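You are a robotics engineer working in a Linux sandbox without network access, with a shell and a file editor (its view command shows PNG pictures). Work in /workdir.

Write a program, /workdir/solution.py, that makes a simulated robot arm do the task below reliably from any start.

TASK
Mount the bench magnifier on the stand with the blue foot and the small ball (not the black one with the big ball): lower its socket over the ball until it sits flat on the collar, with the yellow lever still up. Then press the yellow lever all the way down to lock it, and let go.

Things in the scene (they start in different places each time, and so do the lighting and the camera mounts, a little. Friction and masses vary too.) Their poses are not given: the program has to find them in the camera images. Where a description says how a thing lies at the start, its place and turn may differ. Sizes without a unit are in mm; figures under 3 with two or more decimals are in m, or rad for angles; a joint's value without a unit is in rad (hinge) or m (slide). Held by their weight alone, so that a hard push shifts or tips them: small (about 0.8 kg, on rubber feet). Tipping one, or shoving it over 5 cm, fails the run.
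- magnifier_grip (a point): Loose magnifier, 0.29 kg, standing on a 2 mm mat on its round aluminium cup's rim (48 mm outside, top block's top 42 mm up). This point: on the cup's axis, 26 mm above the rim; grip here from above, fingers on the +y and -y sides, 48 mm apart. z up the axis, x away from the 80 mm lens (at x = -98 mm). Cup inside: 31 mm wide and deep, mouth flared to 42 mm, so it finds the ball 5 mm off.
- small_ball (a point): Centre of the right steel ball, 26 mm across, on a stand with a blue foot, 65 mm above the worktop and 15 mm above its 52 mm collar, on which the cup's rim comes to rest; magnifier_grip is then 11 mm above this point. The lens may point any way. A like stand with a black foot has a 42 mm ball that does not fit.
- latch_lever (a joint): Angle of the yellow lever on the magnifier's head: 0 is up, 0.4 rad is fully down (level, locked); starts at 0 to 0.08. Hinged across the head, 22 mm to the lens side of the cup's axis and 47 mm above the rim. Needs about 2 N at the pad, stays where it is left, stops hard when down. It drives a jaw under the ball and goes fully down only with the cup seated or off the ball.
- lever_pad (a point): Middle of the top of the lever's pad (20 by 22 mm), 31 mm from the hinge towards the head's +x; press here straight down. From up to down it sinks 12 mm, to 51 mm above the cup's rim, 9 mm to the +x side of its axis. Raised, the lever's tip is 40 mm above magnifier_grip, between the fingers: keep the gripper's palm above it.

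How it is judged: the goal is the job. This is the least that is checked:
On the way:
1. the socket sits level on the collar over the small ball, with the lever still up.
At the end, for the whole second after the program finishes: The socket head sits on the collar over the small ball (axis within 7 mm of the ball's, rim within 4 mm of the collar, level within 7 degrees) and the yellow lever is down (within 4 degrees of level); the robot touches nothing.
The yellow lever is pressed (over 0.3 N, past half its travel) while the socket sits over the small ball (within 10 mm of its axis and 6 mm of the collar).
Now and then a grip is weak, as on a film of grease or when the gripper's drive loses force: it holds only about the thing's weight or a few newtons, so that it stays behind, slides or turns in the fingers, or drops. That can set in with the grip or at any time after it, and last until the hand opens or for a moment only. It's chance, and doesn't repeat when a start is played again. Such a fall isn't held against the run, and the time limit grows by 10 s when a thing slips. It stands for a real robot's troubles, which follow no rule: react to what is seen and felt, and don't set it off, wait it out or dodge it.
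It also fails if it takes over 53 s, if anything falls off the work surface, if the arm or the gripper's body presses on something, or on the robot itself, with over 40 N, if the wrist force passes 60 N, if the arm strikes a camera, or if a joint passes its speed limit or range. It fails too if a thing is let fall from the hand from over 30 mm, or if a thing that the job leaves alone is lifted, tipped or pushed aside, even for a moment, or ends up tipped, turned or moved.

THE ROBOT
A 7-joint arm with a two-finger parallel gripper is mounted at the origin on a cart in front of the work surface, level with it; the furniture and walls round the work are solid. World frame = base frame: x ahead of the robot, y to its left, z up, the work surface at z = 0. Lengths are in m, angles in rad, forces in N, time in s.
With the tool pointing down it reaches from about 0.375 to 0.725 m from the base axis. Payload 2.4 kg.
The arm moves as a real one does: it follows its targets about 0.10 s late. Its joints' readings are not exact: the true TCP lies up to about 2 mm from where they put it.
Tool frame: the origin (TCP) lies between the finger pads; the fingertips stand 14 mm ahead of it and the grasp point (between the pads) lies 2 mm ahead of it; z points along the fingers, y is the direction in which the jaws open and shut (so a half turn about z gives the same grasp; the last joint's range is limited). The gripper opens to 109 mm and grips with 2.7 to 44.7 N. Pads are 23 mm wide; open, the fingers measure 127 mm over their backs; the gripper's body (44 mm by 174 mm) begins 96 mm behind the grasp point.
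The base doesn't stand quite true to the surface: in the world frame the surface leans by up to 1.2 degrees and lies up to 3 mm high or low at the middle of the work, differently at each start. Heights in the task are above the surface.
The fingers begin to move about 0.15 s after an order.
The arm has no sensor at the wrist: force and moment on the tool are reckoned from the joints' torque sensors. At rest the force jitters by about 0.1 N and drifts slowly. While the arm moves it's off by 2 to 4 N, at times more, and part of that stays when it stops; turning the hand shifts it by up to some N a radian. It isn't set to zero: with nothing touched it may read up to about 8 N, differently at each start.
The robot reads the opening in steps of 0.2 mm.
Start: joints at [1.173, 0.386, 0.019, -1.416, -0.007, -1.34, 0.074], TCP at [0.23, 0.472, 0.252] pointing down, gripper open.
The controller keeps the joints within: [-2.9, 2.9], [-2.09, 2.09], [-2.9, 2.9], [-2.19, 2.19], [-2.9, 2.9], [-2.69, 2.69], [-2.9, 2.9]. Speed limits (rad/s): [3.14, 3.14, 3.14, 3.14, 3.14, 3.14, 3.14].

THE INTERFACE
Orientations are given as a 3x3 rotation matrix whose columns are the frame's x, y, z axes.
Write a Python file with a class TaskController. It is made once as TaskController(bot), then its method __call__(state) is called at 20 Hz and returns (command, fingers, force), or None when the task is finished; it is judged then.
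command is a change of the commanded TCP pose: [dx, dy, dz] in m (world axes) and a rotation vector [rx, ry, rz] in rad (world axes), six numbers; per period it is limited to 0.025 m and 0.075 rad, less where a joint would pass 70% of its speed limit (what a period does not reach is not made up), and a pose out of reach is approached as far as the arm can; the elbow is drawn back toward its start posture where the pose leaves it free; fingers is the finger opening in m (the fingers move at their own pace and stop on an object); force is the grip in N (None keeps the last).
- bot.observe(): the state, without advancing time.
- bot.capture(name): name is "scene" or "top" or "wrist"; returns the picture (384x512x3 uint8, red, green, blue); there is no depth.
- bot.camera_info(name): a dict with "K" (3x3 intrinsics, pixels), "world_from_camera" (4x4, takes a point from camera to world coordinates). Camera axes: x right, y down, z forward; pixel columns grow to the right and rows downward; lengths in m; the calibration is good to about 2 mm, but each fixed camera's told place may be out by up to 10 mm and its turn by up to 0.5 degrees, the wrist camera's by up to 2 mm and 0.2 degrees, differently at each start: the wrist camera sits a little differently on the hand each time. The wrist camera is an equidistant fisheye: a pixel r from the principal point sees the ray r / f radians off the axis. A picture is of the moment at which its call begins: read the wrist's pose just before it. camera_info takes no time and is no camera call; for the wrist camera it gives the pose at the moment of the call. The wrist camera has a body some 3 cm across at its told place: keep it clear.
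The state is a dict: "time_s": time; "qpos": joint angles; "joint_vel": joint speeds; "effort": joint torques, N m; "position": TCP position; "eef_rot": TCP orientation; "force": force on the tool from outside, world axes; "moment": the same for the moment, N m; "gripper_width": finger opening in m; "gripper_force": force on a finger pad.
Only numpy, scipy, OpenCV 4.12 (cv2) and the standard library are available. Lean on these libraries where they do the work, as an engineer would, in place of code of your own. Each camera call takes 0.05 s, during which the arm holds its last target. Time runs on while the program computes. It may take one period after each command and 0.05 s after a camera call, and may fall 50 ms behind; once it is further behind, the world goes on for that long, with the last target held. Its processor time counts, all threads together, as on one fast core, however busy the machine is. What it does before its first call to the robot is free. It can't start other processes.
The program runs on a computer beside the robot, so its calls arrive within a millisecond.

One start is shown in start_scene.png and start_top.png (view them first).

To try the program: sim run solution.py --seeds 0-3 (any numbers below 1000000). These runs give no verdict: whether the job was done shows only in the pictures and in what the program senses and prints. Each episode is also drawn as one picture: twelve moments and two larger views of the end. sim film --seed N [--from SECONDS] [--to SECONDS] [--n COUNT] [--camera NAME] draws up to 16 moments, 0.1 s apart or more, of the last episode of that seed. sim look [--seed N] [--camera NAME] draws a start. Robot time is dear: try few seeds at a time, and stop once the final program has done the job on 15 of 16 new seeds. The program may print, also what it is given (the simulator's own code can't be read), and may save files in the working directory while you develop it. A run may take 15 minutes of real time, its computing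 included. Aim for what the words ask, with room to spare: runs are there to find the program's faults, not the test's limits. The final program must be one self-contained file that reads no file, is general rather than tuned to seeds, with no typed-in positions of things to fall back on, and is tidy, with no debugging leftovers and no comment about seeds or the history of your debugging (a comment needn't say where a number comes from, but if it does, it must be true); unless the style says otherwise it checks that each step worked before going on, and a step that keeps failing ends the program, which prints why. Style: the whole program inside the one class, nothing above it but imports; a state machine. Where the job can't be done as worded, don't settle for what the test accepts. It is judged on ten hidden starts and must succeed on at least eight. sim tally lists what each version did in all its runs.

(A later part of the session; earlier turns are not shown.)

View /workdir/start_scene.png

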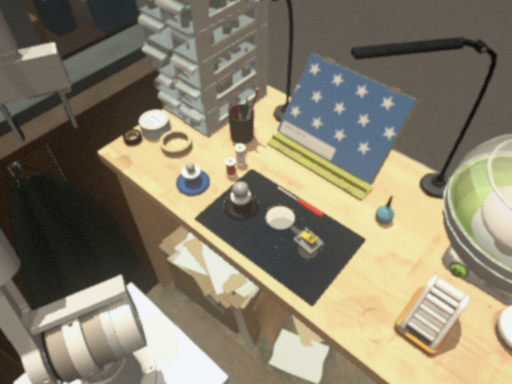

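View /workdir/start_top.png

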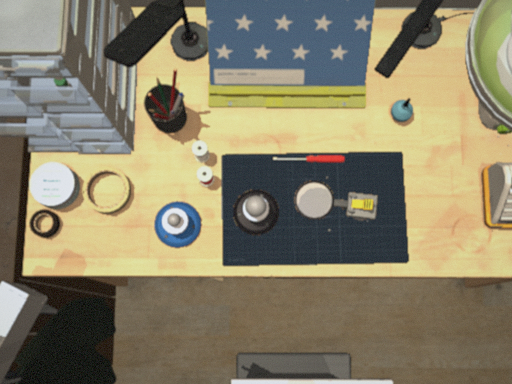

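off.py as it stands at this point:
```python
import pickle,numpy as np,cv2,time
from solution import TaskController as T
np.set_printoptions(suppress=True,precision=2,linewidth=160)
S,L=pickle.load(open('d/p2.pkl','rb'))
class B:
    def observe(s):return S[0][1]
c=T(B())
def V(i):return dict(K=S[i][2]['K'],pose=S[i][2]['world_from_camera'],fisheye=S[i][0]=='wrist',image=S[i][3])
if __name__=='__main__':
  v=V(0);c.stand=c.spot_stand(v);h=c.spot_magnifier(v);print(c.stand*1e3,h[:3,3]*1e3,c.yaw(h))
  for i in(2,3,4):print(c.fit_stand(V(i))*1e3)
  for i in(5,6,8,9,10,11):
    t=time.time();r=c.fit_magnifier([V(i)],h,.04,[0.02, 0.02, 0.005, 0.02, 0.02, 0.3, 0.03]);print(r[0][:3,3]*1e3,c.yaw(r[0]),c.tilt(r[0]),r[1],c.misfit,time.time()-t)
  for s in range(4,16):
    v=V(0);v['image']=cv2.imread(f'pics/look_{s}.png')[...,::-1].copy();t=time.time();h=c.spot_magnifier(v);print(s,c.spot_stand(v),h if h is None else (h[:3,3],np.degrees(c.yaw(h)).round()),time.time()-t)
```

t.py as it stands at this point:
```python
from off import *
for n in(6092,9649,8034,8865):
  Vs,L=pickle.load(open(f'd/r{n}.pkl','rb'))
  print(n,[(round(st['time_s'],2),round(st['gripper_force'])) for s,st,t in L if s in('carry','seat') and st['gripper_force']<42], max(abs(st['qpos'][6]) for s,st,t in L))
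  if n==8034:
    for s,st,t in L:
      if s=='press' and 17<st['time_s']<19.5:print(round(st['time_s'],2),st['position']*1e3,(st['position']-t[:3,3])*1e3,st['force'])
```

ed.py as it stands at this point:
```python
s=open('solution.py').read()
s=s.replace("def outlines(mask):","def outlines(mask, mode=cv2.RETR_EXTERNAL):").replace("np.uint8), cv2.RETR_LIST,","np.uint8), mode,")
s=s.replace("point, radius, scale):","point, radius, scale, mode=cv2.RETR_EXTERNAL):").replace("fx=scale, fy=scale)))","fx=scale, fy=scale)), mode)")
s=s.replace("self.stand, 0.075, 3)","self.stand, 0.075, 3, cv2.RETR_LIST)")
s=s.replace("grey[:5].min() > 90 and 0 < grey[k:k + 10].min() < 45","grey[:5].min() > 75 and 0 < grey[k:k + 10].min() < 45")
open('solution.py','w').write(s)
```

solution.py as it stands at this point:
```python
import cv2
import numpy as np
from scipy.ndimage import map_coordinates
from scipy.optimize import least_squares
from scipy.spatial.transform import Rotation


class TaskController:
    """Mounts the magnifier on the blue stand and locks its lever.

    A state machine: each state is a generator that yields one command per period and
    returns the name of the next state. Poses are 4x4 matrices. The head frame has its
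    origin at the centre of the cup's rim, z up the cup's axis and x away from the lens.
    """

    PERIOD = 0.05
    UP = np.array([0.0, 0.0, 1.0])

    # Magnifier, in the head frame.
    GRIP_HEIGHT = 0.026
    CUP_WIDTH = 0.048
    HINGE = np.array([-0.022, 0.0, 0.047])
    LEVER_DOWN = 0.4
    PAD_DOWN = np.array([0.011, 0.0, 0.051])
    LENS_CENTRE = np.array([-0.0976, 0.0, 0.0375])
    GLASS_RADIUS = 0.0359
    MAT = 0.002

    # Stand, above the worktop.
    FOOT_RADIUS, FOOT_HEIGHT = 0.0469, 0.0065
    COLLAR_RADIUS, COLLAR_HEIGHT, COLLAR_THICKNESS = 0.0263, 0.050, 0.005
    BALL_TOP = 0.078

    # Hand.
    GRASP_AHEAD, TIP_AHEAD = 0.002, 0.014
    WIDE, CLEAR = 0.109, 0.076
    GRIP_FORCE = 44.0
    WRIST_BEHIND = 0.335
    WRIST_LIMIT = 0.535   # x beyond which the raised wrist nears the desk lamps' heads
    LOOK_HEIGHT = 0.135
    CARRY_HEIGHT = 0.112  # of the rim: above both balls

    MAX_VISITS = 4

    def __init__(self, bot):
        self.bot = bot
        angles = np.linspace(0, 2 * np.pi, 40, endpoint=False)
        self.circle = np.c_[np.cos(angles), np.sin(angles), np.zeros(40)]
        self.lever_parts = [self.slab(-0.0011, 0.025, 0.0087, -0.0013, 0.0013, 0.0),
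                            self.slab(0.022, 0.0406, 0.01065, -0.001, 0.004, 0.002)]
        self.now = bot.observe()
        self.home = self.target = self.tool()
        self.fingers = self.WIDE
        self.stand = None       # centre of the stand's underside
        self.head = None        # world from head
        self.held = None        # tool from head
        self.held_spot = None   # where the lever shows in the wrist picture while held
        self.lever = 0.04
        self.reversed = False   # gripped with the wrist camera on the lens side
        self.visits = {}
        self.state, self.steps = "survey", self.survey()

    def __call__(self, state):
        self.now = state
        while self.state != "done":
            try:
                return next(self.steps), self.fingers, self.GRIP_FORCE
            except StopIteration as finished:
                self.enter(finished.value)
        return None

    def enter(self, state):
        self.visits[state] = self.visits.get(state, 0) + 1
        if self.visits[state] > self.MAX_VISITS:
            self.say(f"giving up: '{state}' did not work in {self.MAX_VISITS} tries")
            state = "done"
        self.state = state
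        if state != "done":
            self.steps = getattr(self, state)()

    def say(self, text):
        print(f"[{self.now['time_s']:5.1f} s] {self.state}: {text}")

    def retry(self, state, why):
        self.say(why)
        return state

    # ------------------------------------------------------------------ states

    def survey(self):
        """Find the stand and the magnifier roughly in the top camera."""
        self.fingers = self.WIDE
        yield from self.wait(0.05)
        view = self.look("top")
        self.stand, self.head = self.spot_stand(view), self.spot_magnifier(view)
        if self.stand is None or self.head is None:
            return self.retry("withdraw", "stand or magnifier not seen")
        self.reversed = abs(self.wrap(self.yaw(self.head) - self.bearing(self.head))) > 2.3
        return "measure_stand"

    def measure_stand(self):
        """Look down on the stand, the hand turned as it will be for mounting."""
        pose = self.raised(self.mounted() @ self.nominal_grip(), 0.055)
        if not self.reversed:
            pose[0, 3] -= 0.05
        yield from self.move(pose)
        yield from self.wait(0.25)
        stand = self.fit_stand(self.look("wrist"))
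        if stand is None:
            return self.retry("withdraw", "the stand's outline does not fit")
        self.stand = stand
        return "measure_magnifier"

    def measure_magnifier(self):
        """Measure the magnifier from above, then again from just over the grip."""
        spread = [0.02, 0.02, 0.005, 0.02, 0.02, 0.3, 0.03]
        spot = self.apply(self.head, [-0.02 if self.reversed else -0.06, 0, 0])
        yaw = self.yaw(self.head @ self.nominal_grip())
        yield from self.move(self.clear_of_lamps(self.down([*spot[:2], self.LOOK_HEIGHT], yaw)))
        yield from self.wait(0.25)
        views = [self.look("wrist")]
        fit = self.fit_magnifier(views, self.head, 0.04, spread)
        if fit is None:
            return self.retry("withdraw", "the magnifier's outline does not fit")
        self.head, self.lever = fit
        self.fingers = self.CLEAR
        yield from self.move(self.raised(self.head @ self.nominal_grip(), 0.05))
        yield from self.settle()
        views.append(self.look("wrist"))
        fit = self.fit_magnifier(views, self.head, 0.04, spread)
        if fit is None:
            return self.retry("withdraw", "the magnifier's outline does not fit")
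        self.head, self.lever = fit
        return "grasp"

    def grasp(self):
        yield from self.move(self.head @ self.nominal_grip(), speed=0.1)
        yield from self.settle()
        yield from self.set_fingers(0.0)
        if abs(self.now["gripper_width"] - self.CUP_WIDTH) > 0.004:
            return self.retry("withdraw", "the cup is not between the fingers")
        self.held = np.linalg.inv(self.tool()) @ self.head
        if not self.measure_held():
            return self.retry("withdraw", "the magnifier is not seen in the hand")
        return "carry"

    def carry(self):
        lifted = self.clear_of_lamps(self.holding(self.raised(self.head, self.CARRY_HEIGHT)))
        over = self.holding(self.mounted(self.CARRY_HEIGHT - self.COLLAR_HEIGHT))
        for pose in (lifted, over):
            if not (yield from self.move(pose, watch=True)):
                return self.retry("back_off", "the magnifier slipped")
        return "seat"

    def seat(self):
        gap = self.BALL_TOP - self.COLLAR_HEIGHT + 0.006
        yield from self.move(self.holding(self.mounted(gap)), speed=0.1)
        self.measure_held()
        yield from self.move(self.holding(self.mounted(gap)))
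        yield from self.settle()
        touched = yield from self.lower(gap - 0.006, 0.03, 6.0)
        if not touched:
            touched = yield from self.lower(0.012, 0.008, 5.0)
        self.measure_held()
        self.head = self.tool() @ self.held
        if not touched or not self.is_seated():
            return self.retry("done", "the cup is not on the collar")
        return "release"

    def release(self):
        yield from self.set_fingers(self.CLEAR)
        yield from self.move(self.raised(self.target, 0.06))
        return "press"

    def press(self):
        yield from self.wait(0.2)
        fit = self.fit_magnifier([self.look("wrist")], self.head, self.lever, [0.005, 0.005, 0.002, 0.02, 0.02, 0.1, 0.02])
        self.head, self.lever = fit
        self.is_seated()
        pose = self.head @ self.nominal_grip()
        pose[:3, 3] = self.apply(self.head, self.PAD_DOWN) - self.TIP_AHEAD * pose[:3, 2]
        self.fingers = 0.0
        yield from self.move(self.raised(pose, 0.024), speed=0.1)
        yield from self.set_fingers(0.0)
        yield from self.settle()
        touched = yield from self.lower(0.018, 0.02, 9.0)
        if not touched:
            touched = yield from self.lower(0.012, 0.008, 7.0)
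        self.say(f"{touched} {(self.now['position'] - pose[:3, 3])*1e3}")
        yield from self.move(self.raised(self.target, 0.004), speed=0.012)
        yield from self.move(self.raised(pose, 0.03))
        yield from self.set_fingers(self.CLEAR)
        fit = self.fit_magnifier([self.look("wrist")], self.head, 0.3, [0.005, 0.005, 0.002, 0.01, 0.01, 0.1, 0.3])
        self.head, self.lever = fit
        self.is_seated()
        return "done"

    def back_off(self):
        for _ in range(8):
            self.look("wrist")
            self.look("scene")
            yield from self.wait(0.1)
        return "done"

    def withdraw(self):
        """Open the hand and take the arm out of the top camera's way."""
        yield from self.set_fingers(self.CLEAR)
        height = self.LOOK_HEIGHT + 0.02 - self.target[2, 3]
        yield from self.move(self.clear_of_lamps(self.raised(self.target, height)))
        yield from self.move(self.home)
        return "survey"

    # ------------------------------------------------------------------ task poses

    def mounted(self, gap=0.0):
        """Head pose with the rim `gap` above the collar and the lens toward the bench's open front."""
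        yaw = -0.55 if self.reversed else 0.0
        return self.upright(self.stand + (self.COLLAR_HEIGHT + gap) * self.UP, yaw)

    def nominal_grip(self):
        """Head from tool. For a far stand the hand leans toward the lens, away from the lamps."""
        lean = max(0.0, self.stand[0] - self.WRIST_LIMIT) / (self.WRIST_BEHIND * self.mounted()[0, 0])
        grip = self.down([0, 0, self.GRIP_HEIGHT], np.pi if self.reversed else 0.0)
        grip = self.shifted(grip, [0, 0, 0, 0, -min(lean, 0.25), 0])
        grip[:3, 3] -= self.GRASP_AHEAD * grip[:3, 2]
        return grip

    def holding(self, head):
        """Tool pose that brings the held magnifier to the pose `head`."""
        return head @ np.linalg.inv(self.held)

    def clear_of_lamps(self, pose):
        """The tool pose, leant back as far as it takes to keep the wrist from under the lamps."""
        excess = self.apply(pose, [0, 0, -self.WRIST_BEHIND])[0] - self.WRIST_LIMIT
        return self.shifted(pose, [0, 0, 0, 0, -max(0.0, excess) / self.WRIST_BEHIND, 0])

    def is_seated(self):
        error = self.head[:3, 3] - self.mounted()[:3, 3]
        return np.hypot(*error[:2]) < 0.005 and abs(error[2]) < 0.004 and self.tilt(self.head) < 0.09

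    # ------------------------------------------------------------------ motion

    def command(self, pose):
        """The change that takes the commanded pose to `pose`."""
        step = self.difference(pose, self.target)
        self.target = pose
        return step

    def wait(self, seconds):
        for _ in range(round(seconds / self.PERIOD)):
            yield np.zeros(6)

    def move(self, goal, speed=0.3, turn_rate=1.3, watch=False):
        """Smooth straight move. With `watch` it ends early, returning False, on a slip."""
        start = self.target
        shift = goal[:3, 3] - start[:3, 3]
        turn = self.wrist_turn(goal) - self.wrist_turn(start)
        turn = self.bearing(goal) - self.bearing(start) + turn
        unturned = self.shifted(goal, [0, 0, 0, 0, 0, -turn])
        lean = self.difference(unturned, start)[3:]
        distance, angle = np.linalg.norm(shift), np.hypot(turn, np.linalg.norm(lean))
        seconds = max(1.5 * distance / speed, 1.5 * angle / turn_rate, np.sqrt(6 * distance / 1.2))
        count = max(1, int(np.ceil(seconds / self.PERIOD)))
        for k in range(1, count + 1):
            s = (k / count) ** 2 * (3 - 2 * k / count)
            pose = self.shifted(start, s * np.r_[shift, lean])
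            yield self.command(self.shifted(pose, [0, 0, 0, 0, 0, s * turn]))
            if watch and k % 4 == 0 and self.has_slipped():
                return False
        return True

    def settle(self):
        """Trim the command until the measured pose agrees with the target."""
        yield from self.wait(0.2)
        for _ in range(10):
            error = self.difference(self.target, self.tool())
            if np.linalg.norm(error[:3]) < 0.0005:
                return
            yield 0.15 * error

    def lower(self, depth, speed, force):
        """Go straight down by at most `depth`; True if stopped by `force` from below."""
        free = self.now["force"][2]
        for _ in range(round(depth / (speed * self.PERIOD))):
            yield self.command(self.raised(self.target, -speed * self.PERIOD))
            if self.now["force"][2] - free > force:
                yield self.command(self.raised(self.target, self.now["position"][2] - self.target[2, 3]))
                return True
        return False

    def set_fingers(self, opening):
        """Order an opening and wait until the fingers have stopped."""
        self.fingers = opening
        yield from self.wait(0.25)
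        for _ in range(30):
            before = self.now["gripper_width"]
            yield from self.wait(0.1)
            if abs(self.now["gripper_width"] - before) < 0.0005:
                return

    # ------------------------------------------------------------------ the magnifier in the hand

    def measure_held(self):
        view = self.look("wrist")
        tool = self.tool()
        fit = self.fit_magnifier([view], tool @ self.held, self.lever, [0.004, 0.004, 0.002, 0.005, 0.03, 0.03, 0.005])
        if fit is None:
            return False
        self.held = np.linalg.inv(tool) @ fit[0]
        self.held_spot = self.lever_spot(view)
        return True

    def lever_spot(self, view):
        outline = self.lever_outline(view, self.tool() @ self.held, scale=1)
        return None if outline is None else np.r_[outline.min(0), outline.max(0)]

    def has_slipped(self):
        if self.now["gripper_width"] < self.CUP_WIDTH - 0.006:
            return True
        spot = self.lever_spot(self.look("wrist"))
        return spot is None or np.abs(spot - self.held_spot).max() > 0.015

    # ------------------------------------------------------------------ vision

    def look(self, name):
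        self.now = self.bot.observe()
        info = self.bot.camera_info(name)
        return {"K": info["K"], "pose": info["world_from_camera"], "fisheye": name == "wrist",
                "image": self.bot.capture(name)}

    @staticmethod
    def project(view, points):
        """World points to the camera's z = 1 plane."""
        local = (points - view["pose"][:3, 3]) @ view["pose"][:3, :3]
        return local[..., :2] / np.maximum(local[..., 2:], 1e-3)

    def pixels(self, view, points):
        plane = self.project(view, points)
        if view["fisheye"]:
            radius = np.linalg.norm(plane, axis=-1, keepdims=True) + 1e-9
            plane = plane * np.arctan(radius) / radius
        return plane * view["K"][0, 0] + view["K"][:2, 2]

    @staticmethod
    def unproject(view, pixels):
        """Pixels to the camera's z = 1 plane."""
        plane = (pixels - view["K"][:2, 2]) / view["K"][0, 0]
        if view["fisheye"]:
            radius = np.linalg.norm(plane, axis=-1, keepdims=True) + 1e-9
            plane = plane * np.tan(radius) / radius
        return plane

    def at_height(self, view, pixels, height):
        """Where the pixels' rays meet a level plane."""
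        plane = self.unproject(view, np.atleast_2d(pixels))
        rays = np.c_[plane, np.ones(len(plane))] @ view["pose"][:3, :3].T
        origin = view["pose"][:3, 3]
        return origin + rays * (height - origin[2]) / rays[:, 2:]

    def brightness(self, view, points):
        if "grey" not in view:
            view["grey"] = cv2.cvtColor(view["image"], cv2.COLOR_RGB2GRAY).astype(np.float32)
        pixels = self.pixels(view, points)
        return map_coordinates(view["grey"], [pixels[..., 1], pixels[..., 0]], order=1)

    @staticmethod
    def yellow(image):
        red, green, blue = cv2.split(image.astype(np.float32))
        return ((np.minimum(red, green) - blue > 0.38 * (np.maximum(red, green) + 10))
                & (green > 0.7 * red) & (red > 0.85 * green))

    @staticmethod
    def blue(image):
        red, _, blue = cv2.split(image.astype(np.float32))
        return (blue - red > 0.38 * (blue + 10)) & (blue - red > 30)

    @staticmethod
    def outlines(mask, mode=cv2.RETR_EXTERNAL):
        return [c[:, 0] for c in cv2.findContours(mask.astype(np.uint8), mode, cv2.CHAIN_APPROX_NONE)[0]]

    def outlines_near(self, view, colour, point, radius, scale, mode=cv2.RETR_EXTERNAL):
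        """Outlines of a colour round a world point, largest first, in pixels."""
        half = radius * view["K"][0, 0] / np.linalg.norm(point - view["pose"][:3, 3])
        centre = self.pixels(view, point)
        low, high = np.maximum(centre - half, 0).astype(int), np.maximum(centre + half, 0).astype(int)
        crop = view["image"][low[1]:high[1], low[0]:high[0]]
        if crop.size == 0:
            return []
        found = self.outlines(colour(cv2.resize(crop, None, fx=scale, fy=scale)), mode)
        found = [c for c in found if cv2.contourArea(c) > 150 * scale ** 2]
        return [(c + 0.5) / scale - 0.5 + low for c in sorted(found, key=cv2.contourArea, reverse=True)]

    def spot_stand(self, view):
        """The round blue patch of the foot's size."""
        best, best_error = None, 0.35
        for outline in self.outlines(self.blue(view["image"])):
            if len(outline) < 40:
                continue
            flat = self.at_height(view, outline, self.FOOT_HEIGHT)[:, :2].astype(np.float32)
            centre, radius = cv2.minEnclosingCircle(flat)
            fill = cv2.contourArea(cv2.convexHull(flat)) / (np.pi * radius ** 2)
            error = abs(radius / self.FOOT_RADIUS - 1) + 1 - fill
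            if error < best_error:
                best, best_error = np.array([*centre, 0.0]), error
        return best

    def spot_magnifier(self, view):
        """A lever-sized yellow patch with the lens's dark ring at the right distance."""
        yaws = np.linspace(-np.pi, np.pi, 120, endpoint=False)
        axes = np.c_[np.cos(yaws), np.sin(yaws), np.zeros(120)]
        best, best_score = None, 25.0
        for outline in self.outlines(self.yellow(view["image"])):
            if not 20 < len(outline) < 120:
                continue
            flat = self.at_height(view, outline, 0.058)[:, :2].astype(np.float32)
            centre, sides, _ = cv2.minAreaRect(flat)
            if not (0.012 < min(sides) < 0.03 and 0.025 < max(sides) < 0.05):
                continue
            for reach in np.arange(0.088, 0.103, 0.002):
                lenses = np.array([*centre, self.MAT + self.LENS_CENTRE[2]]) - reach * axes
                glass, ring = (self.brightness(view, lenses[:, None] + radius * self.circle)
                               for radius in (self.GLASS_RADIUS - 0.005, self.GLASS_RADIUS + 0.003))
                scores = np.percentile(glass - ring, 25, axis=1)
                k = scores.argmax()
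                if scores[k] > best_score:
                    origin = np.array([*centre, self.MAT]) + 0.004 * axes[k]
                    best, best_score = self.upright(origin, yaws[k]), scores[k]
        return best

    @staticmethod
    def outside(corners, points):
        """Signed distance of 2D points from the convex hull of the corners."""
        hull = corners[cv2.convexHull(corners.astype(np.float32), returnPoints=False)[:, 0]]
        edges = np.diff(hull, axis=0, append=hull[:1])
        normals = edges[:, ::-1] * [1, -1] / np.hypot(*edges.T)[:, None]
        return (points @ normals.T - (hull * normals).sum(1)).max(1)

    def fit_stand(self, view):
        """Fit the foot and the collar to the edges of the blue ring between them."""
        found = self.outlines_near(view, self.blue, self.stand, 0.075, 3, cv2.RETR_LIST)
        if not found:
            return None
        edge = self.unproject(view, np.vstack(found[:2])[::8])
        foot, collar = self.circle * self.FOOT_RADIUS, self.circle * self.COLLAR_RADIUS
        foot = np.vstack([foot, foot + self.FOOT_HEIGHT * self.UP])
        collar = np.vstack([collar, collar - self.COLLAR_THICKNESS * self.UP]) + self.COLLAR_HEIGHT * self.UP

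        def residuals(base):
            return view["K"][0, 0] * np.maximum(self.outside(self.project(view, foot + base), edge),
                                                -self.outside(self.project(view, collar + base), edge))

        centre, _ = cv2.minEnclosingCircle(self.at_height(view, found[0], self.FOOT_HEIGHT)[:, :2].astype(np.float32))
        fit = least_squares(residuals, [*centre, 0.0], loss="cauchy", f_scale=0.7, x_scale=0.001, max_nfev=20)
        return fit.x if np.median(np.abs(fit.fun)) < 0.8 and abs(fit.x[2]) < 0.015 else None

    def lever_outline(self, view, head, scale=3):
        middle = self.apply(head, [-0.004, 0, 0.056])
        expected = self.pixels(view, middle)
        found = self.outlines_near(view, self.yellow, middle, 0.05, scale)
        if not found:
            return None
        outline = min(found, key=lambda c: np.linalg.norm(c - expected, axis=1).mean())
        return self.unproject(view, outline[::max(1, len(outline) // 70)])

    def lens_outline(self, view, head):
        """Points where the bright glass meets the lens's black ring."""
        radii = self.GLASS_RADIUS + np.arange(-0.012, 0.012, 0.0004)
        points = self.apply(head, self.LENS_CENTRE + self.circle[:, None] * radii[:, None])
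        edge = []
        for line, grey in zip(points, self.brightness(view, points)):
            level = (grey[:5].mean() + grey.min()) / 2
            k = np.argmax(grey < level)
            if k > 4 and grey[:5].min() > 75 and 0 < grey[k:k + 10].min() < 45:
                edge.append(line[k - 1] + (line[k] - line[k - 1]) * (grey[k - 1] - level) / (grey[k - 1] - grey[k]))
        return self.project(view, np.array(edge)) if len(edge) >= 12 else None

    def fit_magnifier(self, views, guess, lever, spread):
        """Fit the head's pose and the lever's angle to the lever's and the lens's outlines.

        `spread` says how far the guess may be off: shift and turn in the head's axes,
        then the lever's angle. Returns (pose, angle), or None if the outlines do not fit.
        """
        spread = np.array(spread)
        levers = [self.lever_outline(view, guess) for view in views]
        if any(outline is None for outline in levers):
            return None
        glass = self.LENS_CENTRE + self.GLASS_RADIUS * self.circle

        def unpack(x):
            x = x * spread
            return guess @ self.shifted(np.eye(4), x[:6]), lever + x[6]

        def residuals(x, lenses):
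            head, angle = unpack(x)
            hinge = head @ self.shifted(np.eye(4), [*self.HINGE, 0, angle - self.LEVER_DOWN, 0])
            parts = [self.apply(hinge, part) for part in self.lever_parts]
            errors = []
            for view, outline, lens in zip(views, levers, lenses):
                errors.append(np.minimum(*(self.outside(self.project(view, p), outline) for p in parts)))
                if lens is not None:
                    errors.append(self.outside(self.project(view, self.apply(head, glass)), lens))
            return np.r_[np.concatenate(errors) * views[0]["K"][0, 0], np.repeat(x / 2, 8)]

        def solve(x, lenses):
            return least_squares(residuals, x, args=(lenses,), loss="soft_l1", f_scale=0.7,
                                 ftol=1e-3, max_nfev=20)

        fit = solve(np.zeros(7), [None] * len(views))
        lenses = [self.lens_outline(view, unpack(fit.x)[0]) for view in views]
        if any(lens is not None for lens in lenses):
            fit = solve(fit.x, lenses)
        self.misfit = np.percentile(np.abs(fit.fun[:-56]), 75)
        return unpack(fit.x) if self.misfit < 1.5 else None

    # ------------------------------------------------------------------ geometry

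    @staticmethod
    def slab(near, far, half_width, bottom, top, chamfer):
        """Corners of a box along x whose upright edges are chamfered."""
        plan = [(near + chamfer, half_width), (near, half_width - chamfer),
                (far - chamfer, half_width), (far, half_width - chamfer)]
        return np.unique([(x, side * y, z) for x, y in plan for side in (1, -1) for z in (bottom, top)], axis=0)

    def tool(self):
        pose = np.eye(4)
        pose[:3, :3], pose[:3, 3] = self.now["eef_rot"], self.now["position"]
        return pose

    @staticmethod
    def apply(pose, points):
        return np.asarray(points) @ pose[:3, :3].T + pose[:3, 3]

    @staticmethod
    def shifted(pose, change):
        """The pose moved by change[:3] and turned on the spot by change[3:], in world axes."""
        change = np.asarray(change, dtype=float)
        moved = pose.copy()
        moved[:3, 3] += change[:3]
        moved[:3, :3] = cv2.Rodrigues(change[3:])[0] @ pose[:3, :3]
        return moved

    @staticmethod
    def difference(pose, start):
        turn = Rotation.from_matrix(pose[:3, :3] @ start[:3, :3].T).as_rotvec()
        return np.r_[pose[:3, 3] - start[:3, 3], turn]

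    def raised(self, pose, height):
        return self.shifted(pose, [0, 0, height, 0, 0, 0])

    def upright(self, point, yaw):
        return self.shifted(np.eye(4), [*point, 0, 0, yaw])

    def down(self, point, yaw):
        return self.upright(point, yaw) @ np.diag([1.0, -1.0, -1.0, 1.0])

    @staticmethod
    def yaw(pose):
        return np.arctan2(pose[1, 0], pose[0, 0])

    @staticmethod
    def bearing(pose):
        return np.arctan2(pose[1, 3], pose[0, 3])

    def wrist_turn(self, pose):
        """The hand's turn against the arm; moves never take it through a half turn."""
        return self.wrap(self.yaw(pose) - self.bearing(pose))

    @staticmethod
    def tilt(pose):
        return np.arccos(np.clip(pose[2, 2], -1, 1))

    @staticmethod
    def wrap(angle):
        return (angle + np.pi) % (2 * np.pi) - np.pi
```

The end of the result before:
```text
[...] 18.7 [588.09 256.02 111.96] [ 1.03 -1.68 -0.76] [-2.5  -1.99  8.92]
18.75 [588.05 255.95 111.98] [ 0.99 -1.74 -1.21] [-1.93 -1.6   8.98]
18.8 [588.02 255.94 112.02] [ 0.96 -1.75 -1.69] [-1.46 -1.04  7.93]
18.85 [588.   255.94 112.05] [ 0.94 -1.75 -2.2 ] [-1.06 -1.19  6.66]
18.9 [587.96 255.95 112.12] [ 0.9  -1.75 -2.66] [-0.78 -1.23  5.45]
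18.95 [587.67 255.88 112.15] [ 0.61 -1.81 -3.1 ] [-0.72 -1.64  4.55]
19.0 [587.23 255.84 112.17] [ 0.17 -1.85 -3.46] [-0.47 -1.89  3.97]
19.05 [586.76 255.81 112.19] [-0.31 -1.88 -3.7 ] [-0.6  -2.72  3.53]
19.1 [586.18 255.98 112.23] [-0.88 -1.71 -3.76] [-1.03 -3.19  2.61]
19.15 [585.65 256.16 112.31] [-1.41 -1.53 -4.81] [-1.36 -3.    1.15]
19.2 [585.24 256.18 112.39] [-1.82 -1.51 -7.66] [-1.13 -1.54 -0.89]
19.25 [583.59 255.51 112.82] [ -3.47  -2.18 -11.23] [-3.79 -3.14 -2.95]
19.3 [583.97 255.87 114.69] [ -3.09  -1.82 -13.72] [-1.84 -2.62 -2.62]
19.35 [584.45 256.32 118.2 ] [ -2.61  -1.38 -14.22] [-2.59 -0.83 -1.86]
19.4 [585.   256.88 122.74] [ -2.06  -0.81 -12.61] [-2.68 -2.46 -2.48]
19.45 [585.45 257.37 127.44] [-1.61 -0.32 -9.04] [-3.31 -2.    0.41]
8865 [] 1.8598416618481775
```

```bash
cd /workdir; cat > t.py <<'E'
from off import *
st,d=pickle.load(open('d/s3248.pkl','rb'))
W={k:dict(K=d[k][0]['K'],pose=d[k][0]['world_from_camera'],fisheye=False,image=d[k][1]) for k in d}
O=[]
for k,(x0,y0) in(('top',(0,0)),('scene',(110,0))):
    f=4.5;im=cv2.resize(W[k]['image'][y0:y0+170,x0:x0+170,::-1],None,fx=f,fy=f,interpolation=cv2.INTER_CUBIC);im2=im.copy()
    P=lambda p:tuple(((c.pixels(W[k],np.array(p))-[x0,y0]+.5)*f).astype(int).tolist())
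    for z in np.arange(0,.5,.05):
        cv2.line(im,P([.52,.385,z]),P([.62,.385,z]),(0,0,255));cv2.putText(im,'%.2f'%z,P([.62,.385,z]),0,.45,(0,0,255))
    for x in(.52,.54,.56,.58,.6,.62):cv2.line(im,P([x,.385,0]),P([x,.385,.45]),(0,255,0))
    O.append(np.vstack([im,im2]))
cv2.imwrite('d/m.png',np.hstack(O))
Vs,L=pickle.load(open('d/r9649.pkl','rb'))
E
python3 t.py
```

View /workdir/d/m.png

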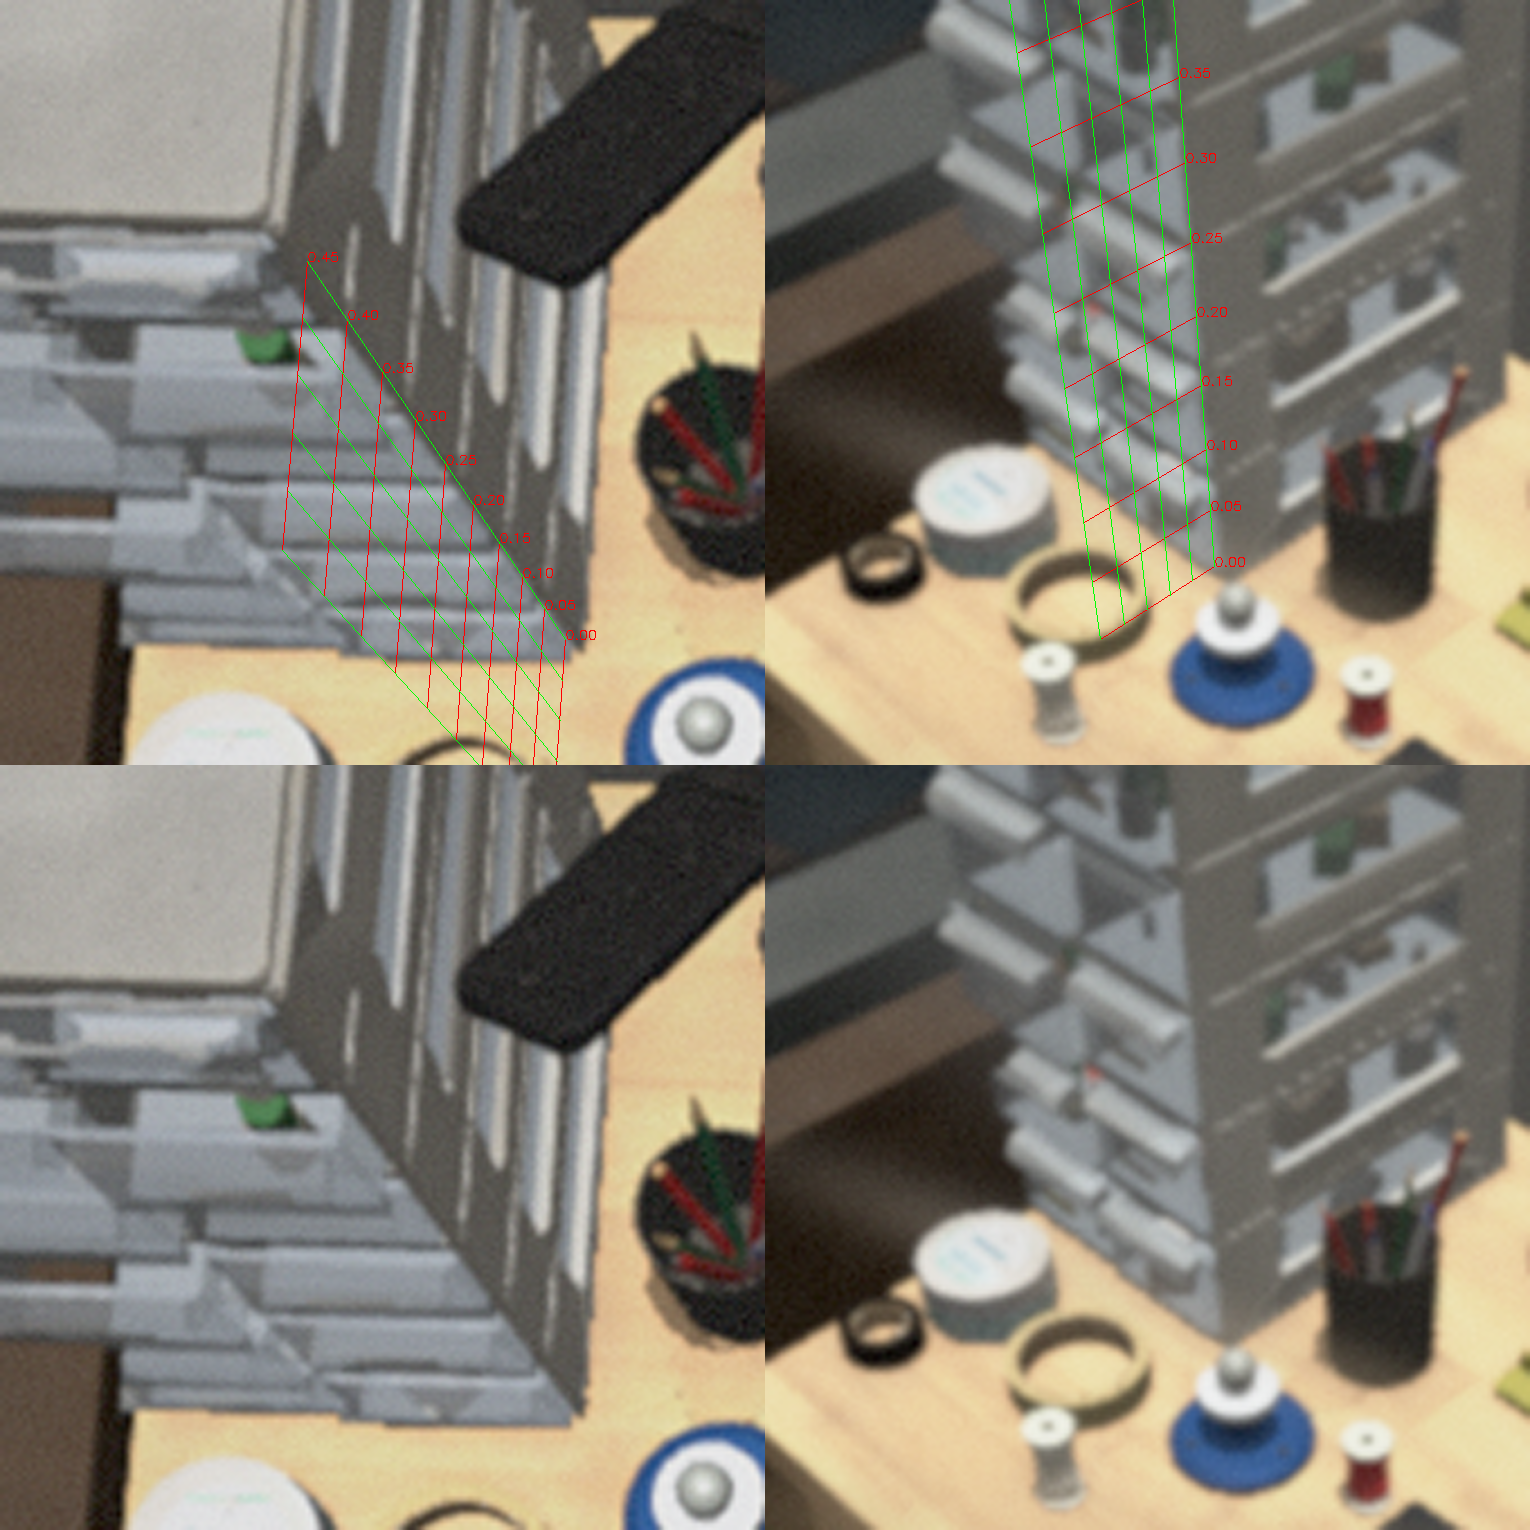

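```bash
cd /workdir; cat > ed.py <<'E'
s=open('solution.py').read()
s=s.replace("yaw = -0.55 if self.reversed else 0.0","yaw = 0.0 if self.reversed else 0.3")
s=s.replace("self.bearing(self.head))) > 2.3","self.bearing(self.head))) > 2.65")
s=s.replace("WRIST_LIMIT = 0.535","WRIST_LIMIT = 0.52").replace("0.52   #","0.52    #")
open('solution.py','w').write(s)
E
python3 ed.py; cat > sweep.py <<'E'
from off import *
import itertools
g=np.array(list(itertools.product((-.022,0,.022),np.linspace(-.087,.087,9),(-.094,-.13,-.17))))
cam=np.array([.0735,0,-.1615])+.017*np.vstack([np.eye(3),-np.eye(3)])
lens=np.vstack([c.LENS_CENTRE+c.circle*.042+[0,0,z] for z in(-.008,.003)])
def boxd(P,lo,hi):return np.linalg.norm(np.maximum(0,np.maximum(np.array(lo)-P,P-hi)),axis=1).min()
def seg(P,a,b):
    a,b=np.array(a),np.array(b);t=np.clip((P-a)@(b-a)/((b-a)@(b-a)),0,1);return np.linalg.norm(P-a-t[:,None]*(b-a),axis=1).min()
def chk(held):
    T=c.target;P=c.apply(T,np.vstack([g,cam]))
    if held:P=np.vstack([P,c.apply(T@c.held,lens)])
    w=c.apply(T,[0,0,-.335]);a=np.arctan2(w[1],w[0]);W=w+np.outer(np.linspace(-.057,.057,5),[-np.sin(a),np.cos(a),0])
    return np.array([min(boxd(P,[.59,.37,0],[.9,.6,.5]),boxd(P,[.555,.48,0],[.9,.6,.5]),boxd(W,[.59,.37,0],[.9,.6,.5])-.034),boxd(P,[.64,.245,0],[.73,.33,.15]),
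      seg(W,[.61,.29,.465],[.7,.21,.45])-.034-.008,seg(W,[.6,-.07,.48],[.75,-.19,.47])-.034-.008,np.pi-abs(c.wrist_turn(T))])
def run(goal,held,name):
    for _ in c.move(goal):
        r=chk(held);m=best.setdefault((name,c.reversed),[np.full(5,9.),[0]*5])
        for k in range(5):
            if r[k]<m[0][k]:m[0][k]=r[k];m[1][k]=(*c.stand[:2].tolist(),*m_,round(float(psi),1))
best={}
for s_ in((.575,.26),(.565,.305),(.58,.3),(.52,.32),(.43,.31)):
 for m_ in((.57,-.14),(.56,-.06),(.44,-.13),(.45,.02)):
  for psi in np.arange(-3.1,3.1,.4):
    c.stand=np.array([*s_,0]);c.head=c.upright([*m_,.002],psi);c.target=c.home
    c.reversed=abs(c.wrap(psi-c.bearing(c.head)))>2.65
    p=c.raised(c.mounted()@c.nominal_grip(),.055)
    if not c.reversed:p[0,3]-=.05
    run(p,0,'stand');spot=c.apply(c.head,[-.02 if c.reversed else -.06,0,0])
    run(c.clear_of_lamps(c.down([*spot[:2],.135],c.yaw(c.head@c.nominal_grip()))),0,'look')
    run(c.raised(c.head@c.nominal_grip(),.05),0,'pre');run(c.head@c.nominal_grip(),0,'pre');c.held=np.linalg.inv(c.nominal_grip())
    run(c.clear_of_lamps(c.holding(c.raised(c.head,.112))),1,'lift');run(c.holding(c.mounted(.062)),1,'over');run(c.holding(c.mounted()),1,'seat')
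for k,v in best.items():print(k,(v[0]*1e3).round(),[v[1][i] for i in range(4) if v[0][i]<.012])
E
python3 sweep.py
```

```text
('stand', np.True_) [  5.  97.  21. 243. 425.] [(0.58, 0.3, 0.57, -0.14, -3.1)]
('look', np.True_) [  0.  72.  19. -28. 426.] [(0.565, 0.305, 0.57, -0.14, 2.5), (0.575, 0.26, 0.57, -0.14, 2.5)]
('pre', np.True_) [ 249.  195.  178.   -1. 2741.] [(0.58, 0.3, 0.57, -0.14, -3.1)]
('lift', np.True_) [ 249.  168.  172.    9. 2735.] [(0.58, 0.3, 0.57, -0.14, -3.1)]
('over', np.True_) [  0.  25.  18. -36. 425.] [(0.58, 0.3, 0.57, -0.14, -3.1), (0.575, 0.26, 0.57, -0.14, 2.5)]
('seat', np.True_) [  5.  61.  21. 243. 425.] [(0.58, 0.3, 0.57, -0.14, -3.1)]
('stand', np.False_) [  41.  116.   67.  241. 2757.] []
('look', np.False_) [ 41.  83.  61.   2. 502.] [(0.575, 0.26, 0.57, -0.14, -2.7)]
('pre', np.False_) [234. 192. 155.   2. 502.] [(0.58, 0.3, 0.57, -0.14, -2.7)]
('lift', np.False_) [234. 155. 166.  12. 522.] []
('over', np.False_) [ 13.  63.  22.  16. 525.] []
('seat', np.False_) [  13.   45.   21.  225. 2817.] []
```

```bash
cd /workdir; cat > ed.py <<'E'
s=open('solution.py').read()
s=s.replace("turn_rate=1.3, watch=False):","turn_rate=1.3, bowed=False, watch=False):")
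s=s.replace('''        """Smooth straight move. With `watch` it ends early, returning False, on a slip."""''','''        """Smooth move: straight, or `bowed` toward the robot, away from the tall things at the back.

        With `watch` it ends early, returning False, when the magnifier slips.
        """''')
s=s.replace('''            pose = self.shifted(start, s * np.r_[shift, lean])
''','''            pose = self.shifted(start, s * np.r_[shift, lean])
            if bowed:
                pose[0, 3] -= max(0.0, pose[0, 3] - self.LANE) * np.sin(np.pi * s)
''')
s=s.replace("    LOOK_HEIGHT =","    LANE = 0.46           # x toward which moves across the bench are bowed\n    LOOK_HEIGHT =")
s=s.replace("self.LOOK_HEIGHT], yaw)))","self.LOOK_HEIGHT], yaw)), bowed=True)")
s=s.replace("self.move(pose, watch=True)","self.move(pose, bowed=pose is over, watch=True)")
open('solution.py','w').write(s)
E
python3 ed.py; sed -i "s/c.move(goal)/c.move(goal,bowed=name in('look','over'))/" sweep.py; python3 sweep.py
python3 - <<'E'
w=open('wrap.txt').read()
w=w.replace("        #HOOK\n","""        if EMU:
            if s.state=='carry' and not hasattr(s,'t0'): s.t0=st['time_s']
            e=EMU.get(s.id)
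            if e and hasattr(s,'t0') and not hasattr(s,'off'):
                t=st['time_s']-s.t0
                if r[1]>0.03: s.off=1
                elif e[0]<=t<e[0]+e[1]: r=(r[0],r[1],e[2])
""")
open('wrap.txt','w').write(w)
E
cat > mk.sh <<'E'
(cat solution.py wrap.txt; echo "EMU=${1:-None}") > dev.py
E
sh mk.sh "{6092:(1.3,99,4.5),8865:(1.6,99,8),8034:(1.5,.25,3)}"; sim run dev.py --seeds 0,9,13 | grep -v '   fit'
```

```text
('stand', np.True_) [  5.  97.  21. 243. 425.] [(0.58, 0.3, 0.57, -0.14, -3.1)]
('look', np.True_) [  5.  97.  21.  27. 426.] [(0.58, 0.3, 0.57, -0.14, 2.5)]
('pre', np.True_) [ 249.  195.  178.   -1. 2741.] [(0.58, 0.3, 0.57, -0.14, -3.1)]
('lift', np.True_) [ 249.  168.  172.    9. 2735.] [(0.58, 0.3, 0.57, -0.14, -3.1)]
('over', np.True_) [  5.  84.  22.  25. 425.] [(0.58, 0.3, 0.57, -0.14, -3.1)]
('seat', np.True_) [  5.  61.  21. 243. 425.] [(0.58, 0.3, 0.57, -0.14, -3.1)]
('stand', np.False_) [  41.  116.   67.  241. 2757.] []
('look', np.False_) [ 41. 116.  65.  27. 502.] []
('pre', np.False_) [234. 192. 155.   2. 502.] [(0.58, 0.3, 0.57, -0.14, -2.7)]
('lift', np.False_) [234. 155. 166.  12. 522.] []
('over', np.False_) [ 13.  94.  22.  25. 525.] []
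('seat', np.False_) [  13.   45.   21.  225. 2817.] []
seed 0: ran (20.05 s)
  peaks (forces smoothed over 0.04 s; joint_speed as a share of its limit): {'wrist_N': 9.85, 'joint_speed': 0.25}
  printed:
    rec 6092
      0.1 -> measure_stand
       stand [444.94 277.81   0.  ] [436.44 275.5    3.21] 0.034
      1.8 -> measure_magnifier
      5.0 -> grasp
      6.8 -> carry
      9.6 -> seat
       seated True [-0.27 -0.35  0.45] 0.1
      12.2 -> release
      13.4 -> press
       seated True [-0.04 -0.62  0.05] 0.1
    [ 16.8 s] press: True [ 0.14 -0.5   0.98]
       seated True [-2.33 -1.78  0.82] 0.1
      18.7 -> done
seed 9: ran (21.75 s)
  peaks (forces smoothed over 0.04 s; joint_speed as a share of its limit): {'wrist_N': 10.72, 'joint_speed': 0.23}
  printed:
    rec 8034
      0.1 -> measure_stand
       stand [585.64 261.12   0.  ] [575.52 257.47  -7.65] 0.02
      2.4 -> measure_magnifier
      5.8 -> grasp
      7.6 -> carry
      11.1 -> seat
       seated True [ 0.16 -0.68  0.45] 0.5
      14.2 -> release
      15.4 -> press
       seated True [ 1.1  -0.6  -0.46] 1.9
    [ 18.6 s] press: True [ 0.73 -0.56  5.97]
       seated True [-2.85 -2.24  0.02] 1.8
      20.4 -> done
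seed 13: ran (21.1 s)
  peaks (forces smoothed over 0.04 s; joint_speed as a share of its limit): {'wrist_N': 1.24, 'joint_speed': 0.13}
  printed:
    rec 8865
      0.1 -> measure_stand
       stand [537.89 272.88   0.  ] None 0.027
    [  2.1 s] measure_stand: the stand's outline does not fit
      2.1 -> withdraw
      4.9 -> survey
      5.0 -> measure_stand
       stand [538.14 272.75   0.  ] None 0.012
    [  7.0 s] measure_stand: the stand's outline does not fit
      7.0 -> withdraw
      9.8 -> survey
      9.9 -> measure_stand
       stand [537.89 272.88   0.  ] None 0.012
    [ 11.9 s] measure_stand: the stand's outline does not fit
      11.9 -> withdraw
      14.8 -> survey
      14.8 -> measure_stand
       stand [537.96 272.79   0.  ] None 0.016
    [ 16.9 s] measure_stand: the stand's outline does not fit
      16.9 -> withdraw
      19.7 -> survey
      19.8 -> measure_stand
    [ 19.8 s] survey: giving up: 'measure_stand' did not work in 4 tries
seed 0 drawn, picture: /workdir/pics/film_18_0.png
seed 9 drawn, picture: /workdir/pics/film_18_9.png
seed 13 drawn, picture: /workdir/pics/film_18_13.png
3 run
```

```bash
cd /workdir; cat > t.py <<'E'
from off import *
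for n in(6092,8034):
  Vs,L=pickle.load(open(f'd/r{n}.pkl','rb'))
  print(n,[(round(st['time_s'],2),round(st['gripper_force'],1)) for s,st,t in L if s in('carry','seat') and st['gripper_force']<42][:20])
  for s,st,v,nm in Vs:
    if s in('carry','seat','grasp'):
      c.now=st;c.held=c.down([0,0,.028],0);c.held=np.linalg.inv(c.held);print(s,round(st['time_s'],2),c.lever_spot(v)*321)
Vs,L=pickle.load(open('d/r8865.pkl','rb'))
v=Vs[1][2];im=v['image'][...,::-1].copy();c.stand=np.array([.538,.273,0])
for o in c.outlines_near(v,c.blue,c.stand,.075,3,cv2.RETR_LIST):o=o.round().astype(int);im[o[:,1],o[:,0]]=(0,0,255);print(len(o))
cv2.imwrite('d/m.png',cv2.resize(im,None,fx=2,fy=2))
E
python3 t.py
```

View /workdir/d/m.png

```text
6092 [(8.1, 4.5), (8.15, 4.5), (8.25, 4.5), (8.3, 4.5), (8.35, 4.5), (8.4, 4.5), (8.5, 4.5), (8.55, 4.5), (8.6, 4.5), (8.65, 4.5), (8.75, 4.5), (8.8, 4.5), (8.85, 4.5), (8.9, 4.5), (9.0, 4.5), (9.05, 4.5), (9.1, 4.5), (9.15, 4.5), (9.25, 4.5), (9.3, 4.5)]
grasp 6.75 [-19.11  51.88  30.74 116.26]
carry 7.0 [-19.11  51.88  30.71 116.26]
carry 7.25 [-19.12  51.88  30.75 116.25]
carry 7.5 [-19.11  50.89  30.74 116.26]
carry 7.9 [-19.1   50.87  30.76 116.26]
carry 8.15 [-19.15  50.86  30.68 116.24]
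carry 8.4 [-19.14  50.87  30.7  116.25]
carry 8.65 [-20.05  50.87  30.71 116.24]
carry 8.9 [-19.15  50.86  30.71 116.24]
carry 9.15 [-19.15  50.86  30.71 116.25]
carry 9.4 [-19.17  50.86  30.7  116.24]
seat 10.05 [-19.18  50.86  30.68 116.25]
seat 12.2 [-19.15  50.86  30.72 116.24]
8034 [(9.2, 3.0), (9.25, 3.0), (9.3, 3.0), (9.35, 3.0)]
grasp 7.6 [-18.1   37.61  29.65 116.18]
carry 7.85 [-18.09  37.61  30.49 116.19]
carry 8.1 [-18.09  37.61  30.49 116.16]
carry 8.35 [-18.09  37.62  30.5  116.2 ]
carry 8.6 [-18.1   37.62  29.6  116.13]
carry 8.85 [-18.1   37.61  30.49 115.12]
carry 9.1 [-18.09  37.61  29.62 115.13]
carry 9.35 [-18.08  38.63  30.53 116.21]
carry 9.6 [-18.08  38.63  30.5  116.21]
carry 9.85 [-18.08  38.63  30.5  116.25]
carry 10.1 [-18.08  38.63  29.61 116.21]
carry 10.35 [-18.1   38.63  29.61 116.18]
carry 10.6 [-18.08  38.63  29.58 116.13]
carry 10.85 [-18.1   38.63  29.58 116.21]
seat 11.5 [-18.08  38.63  29.61 116.12]
seat 14.15 [-18.08  38.63  29.61 116.15]
2061
```

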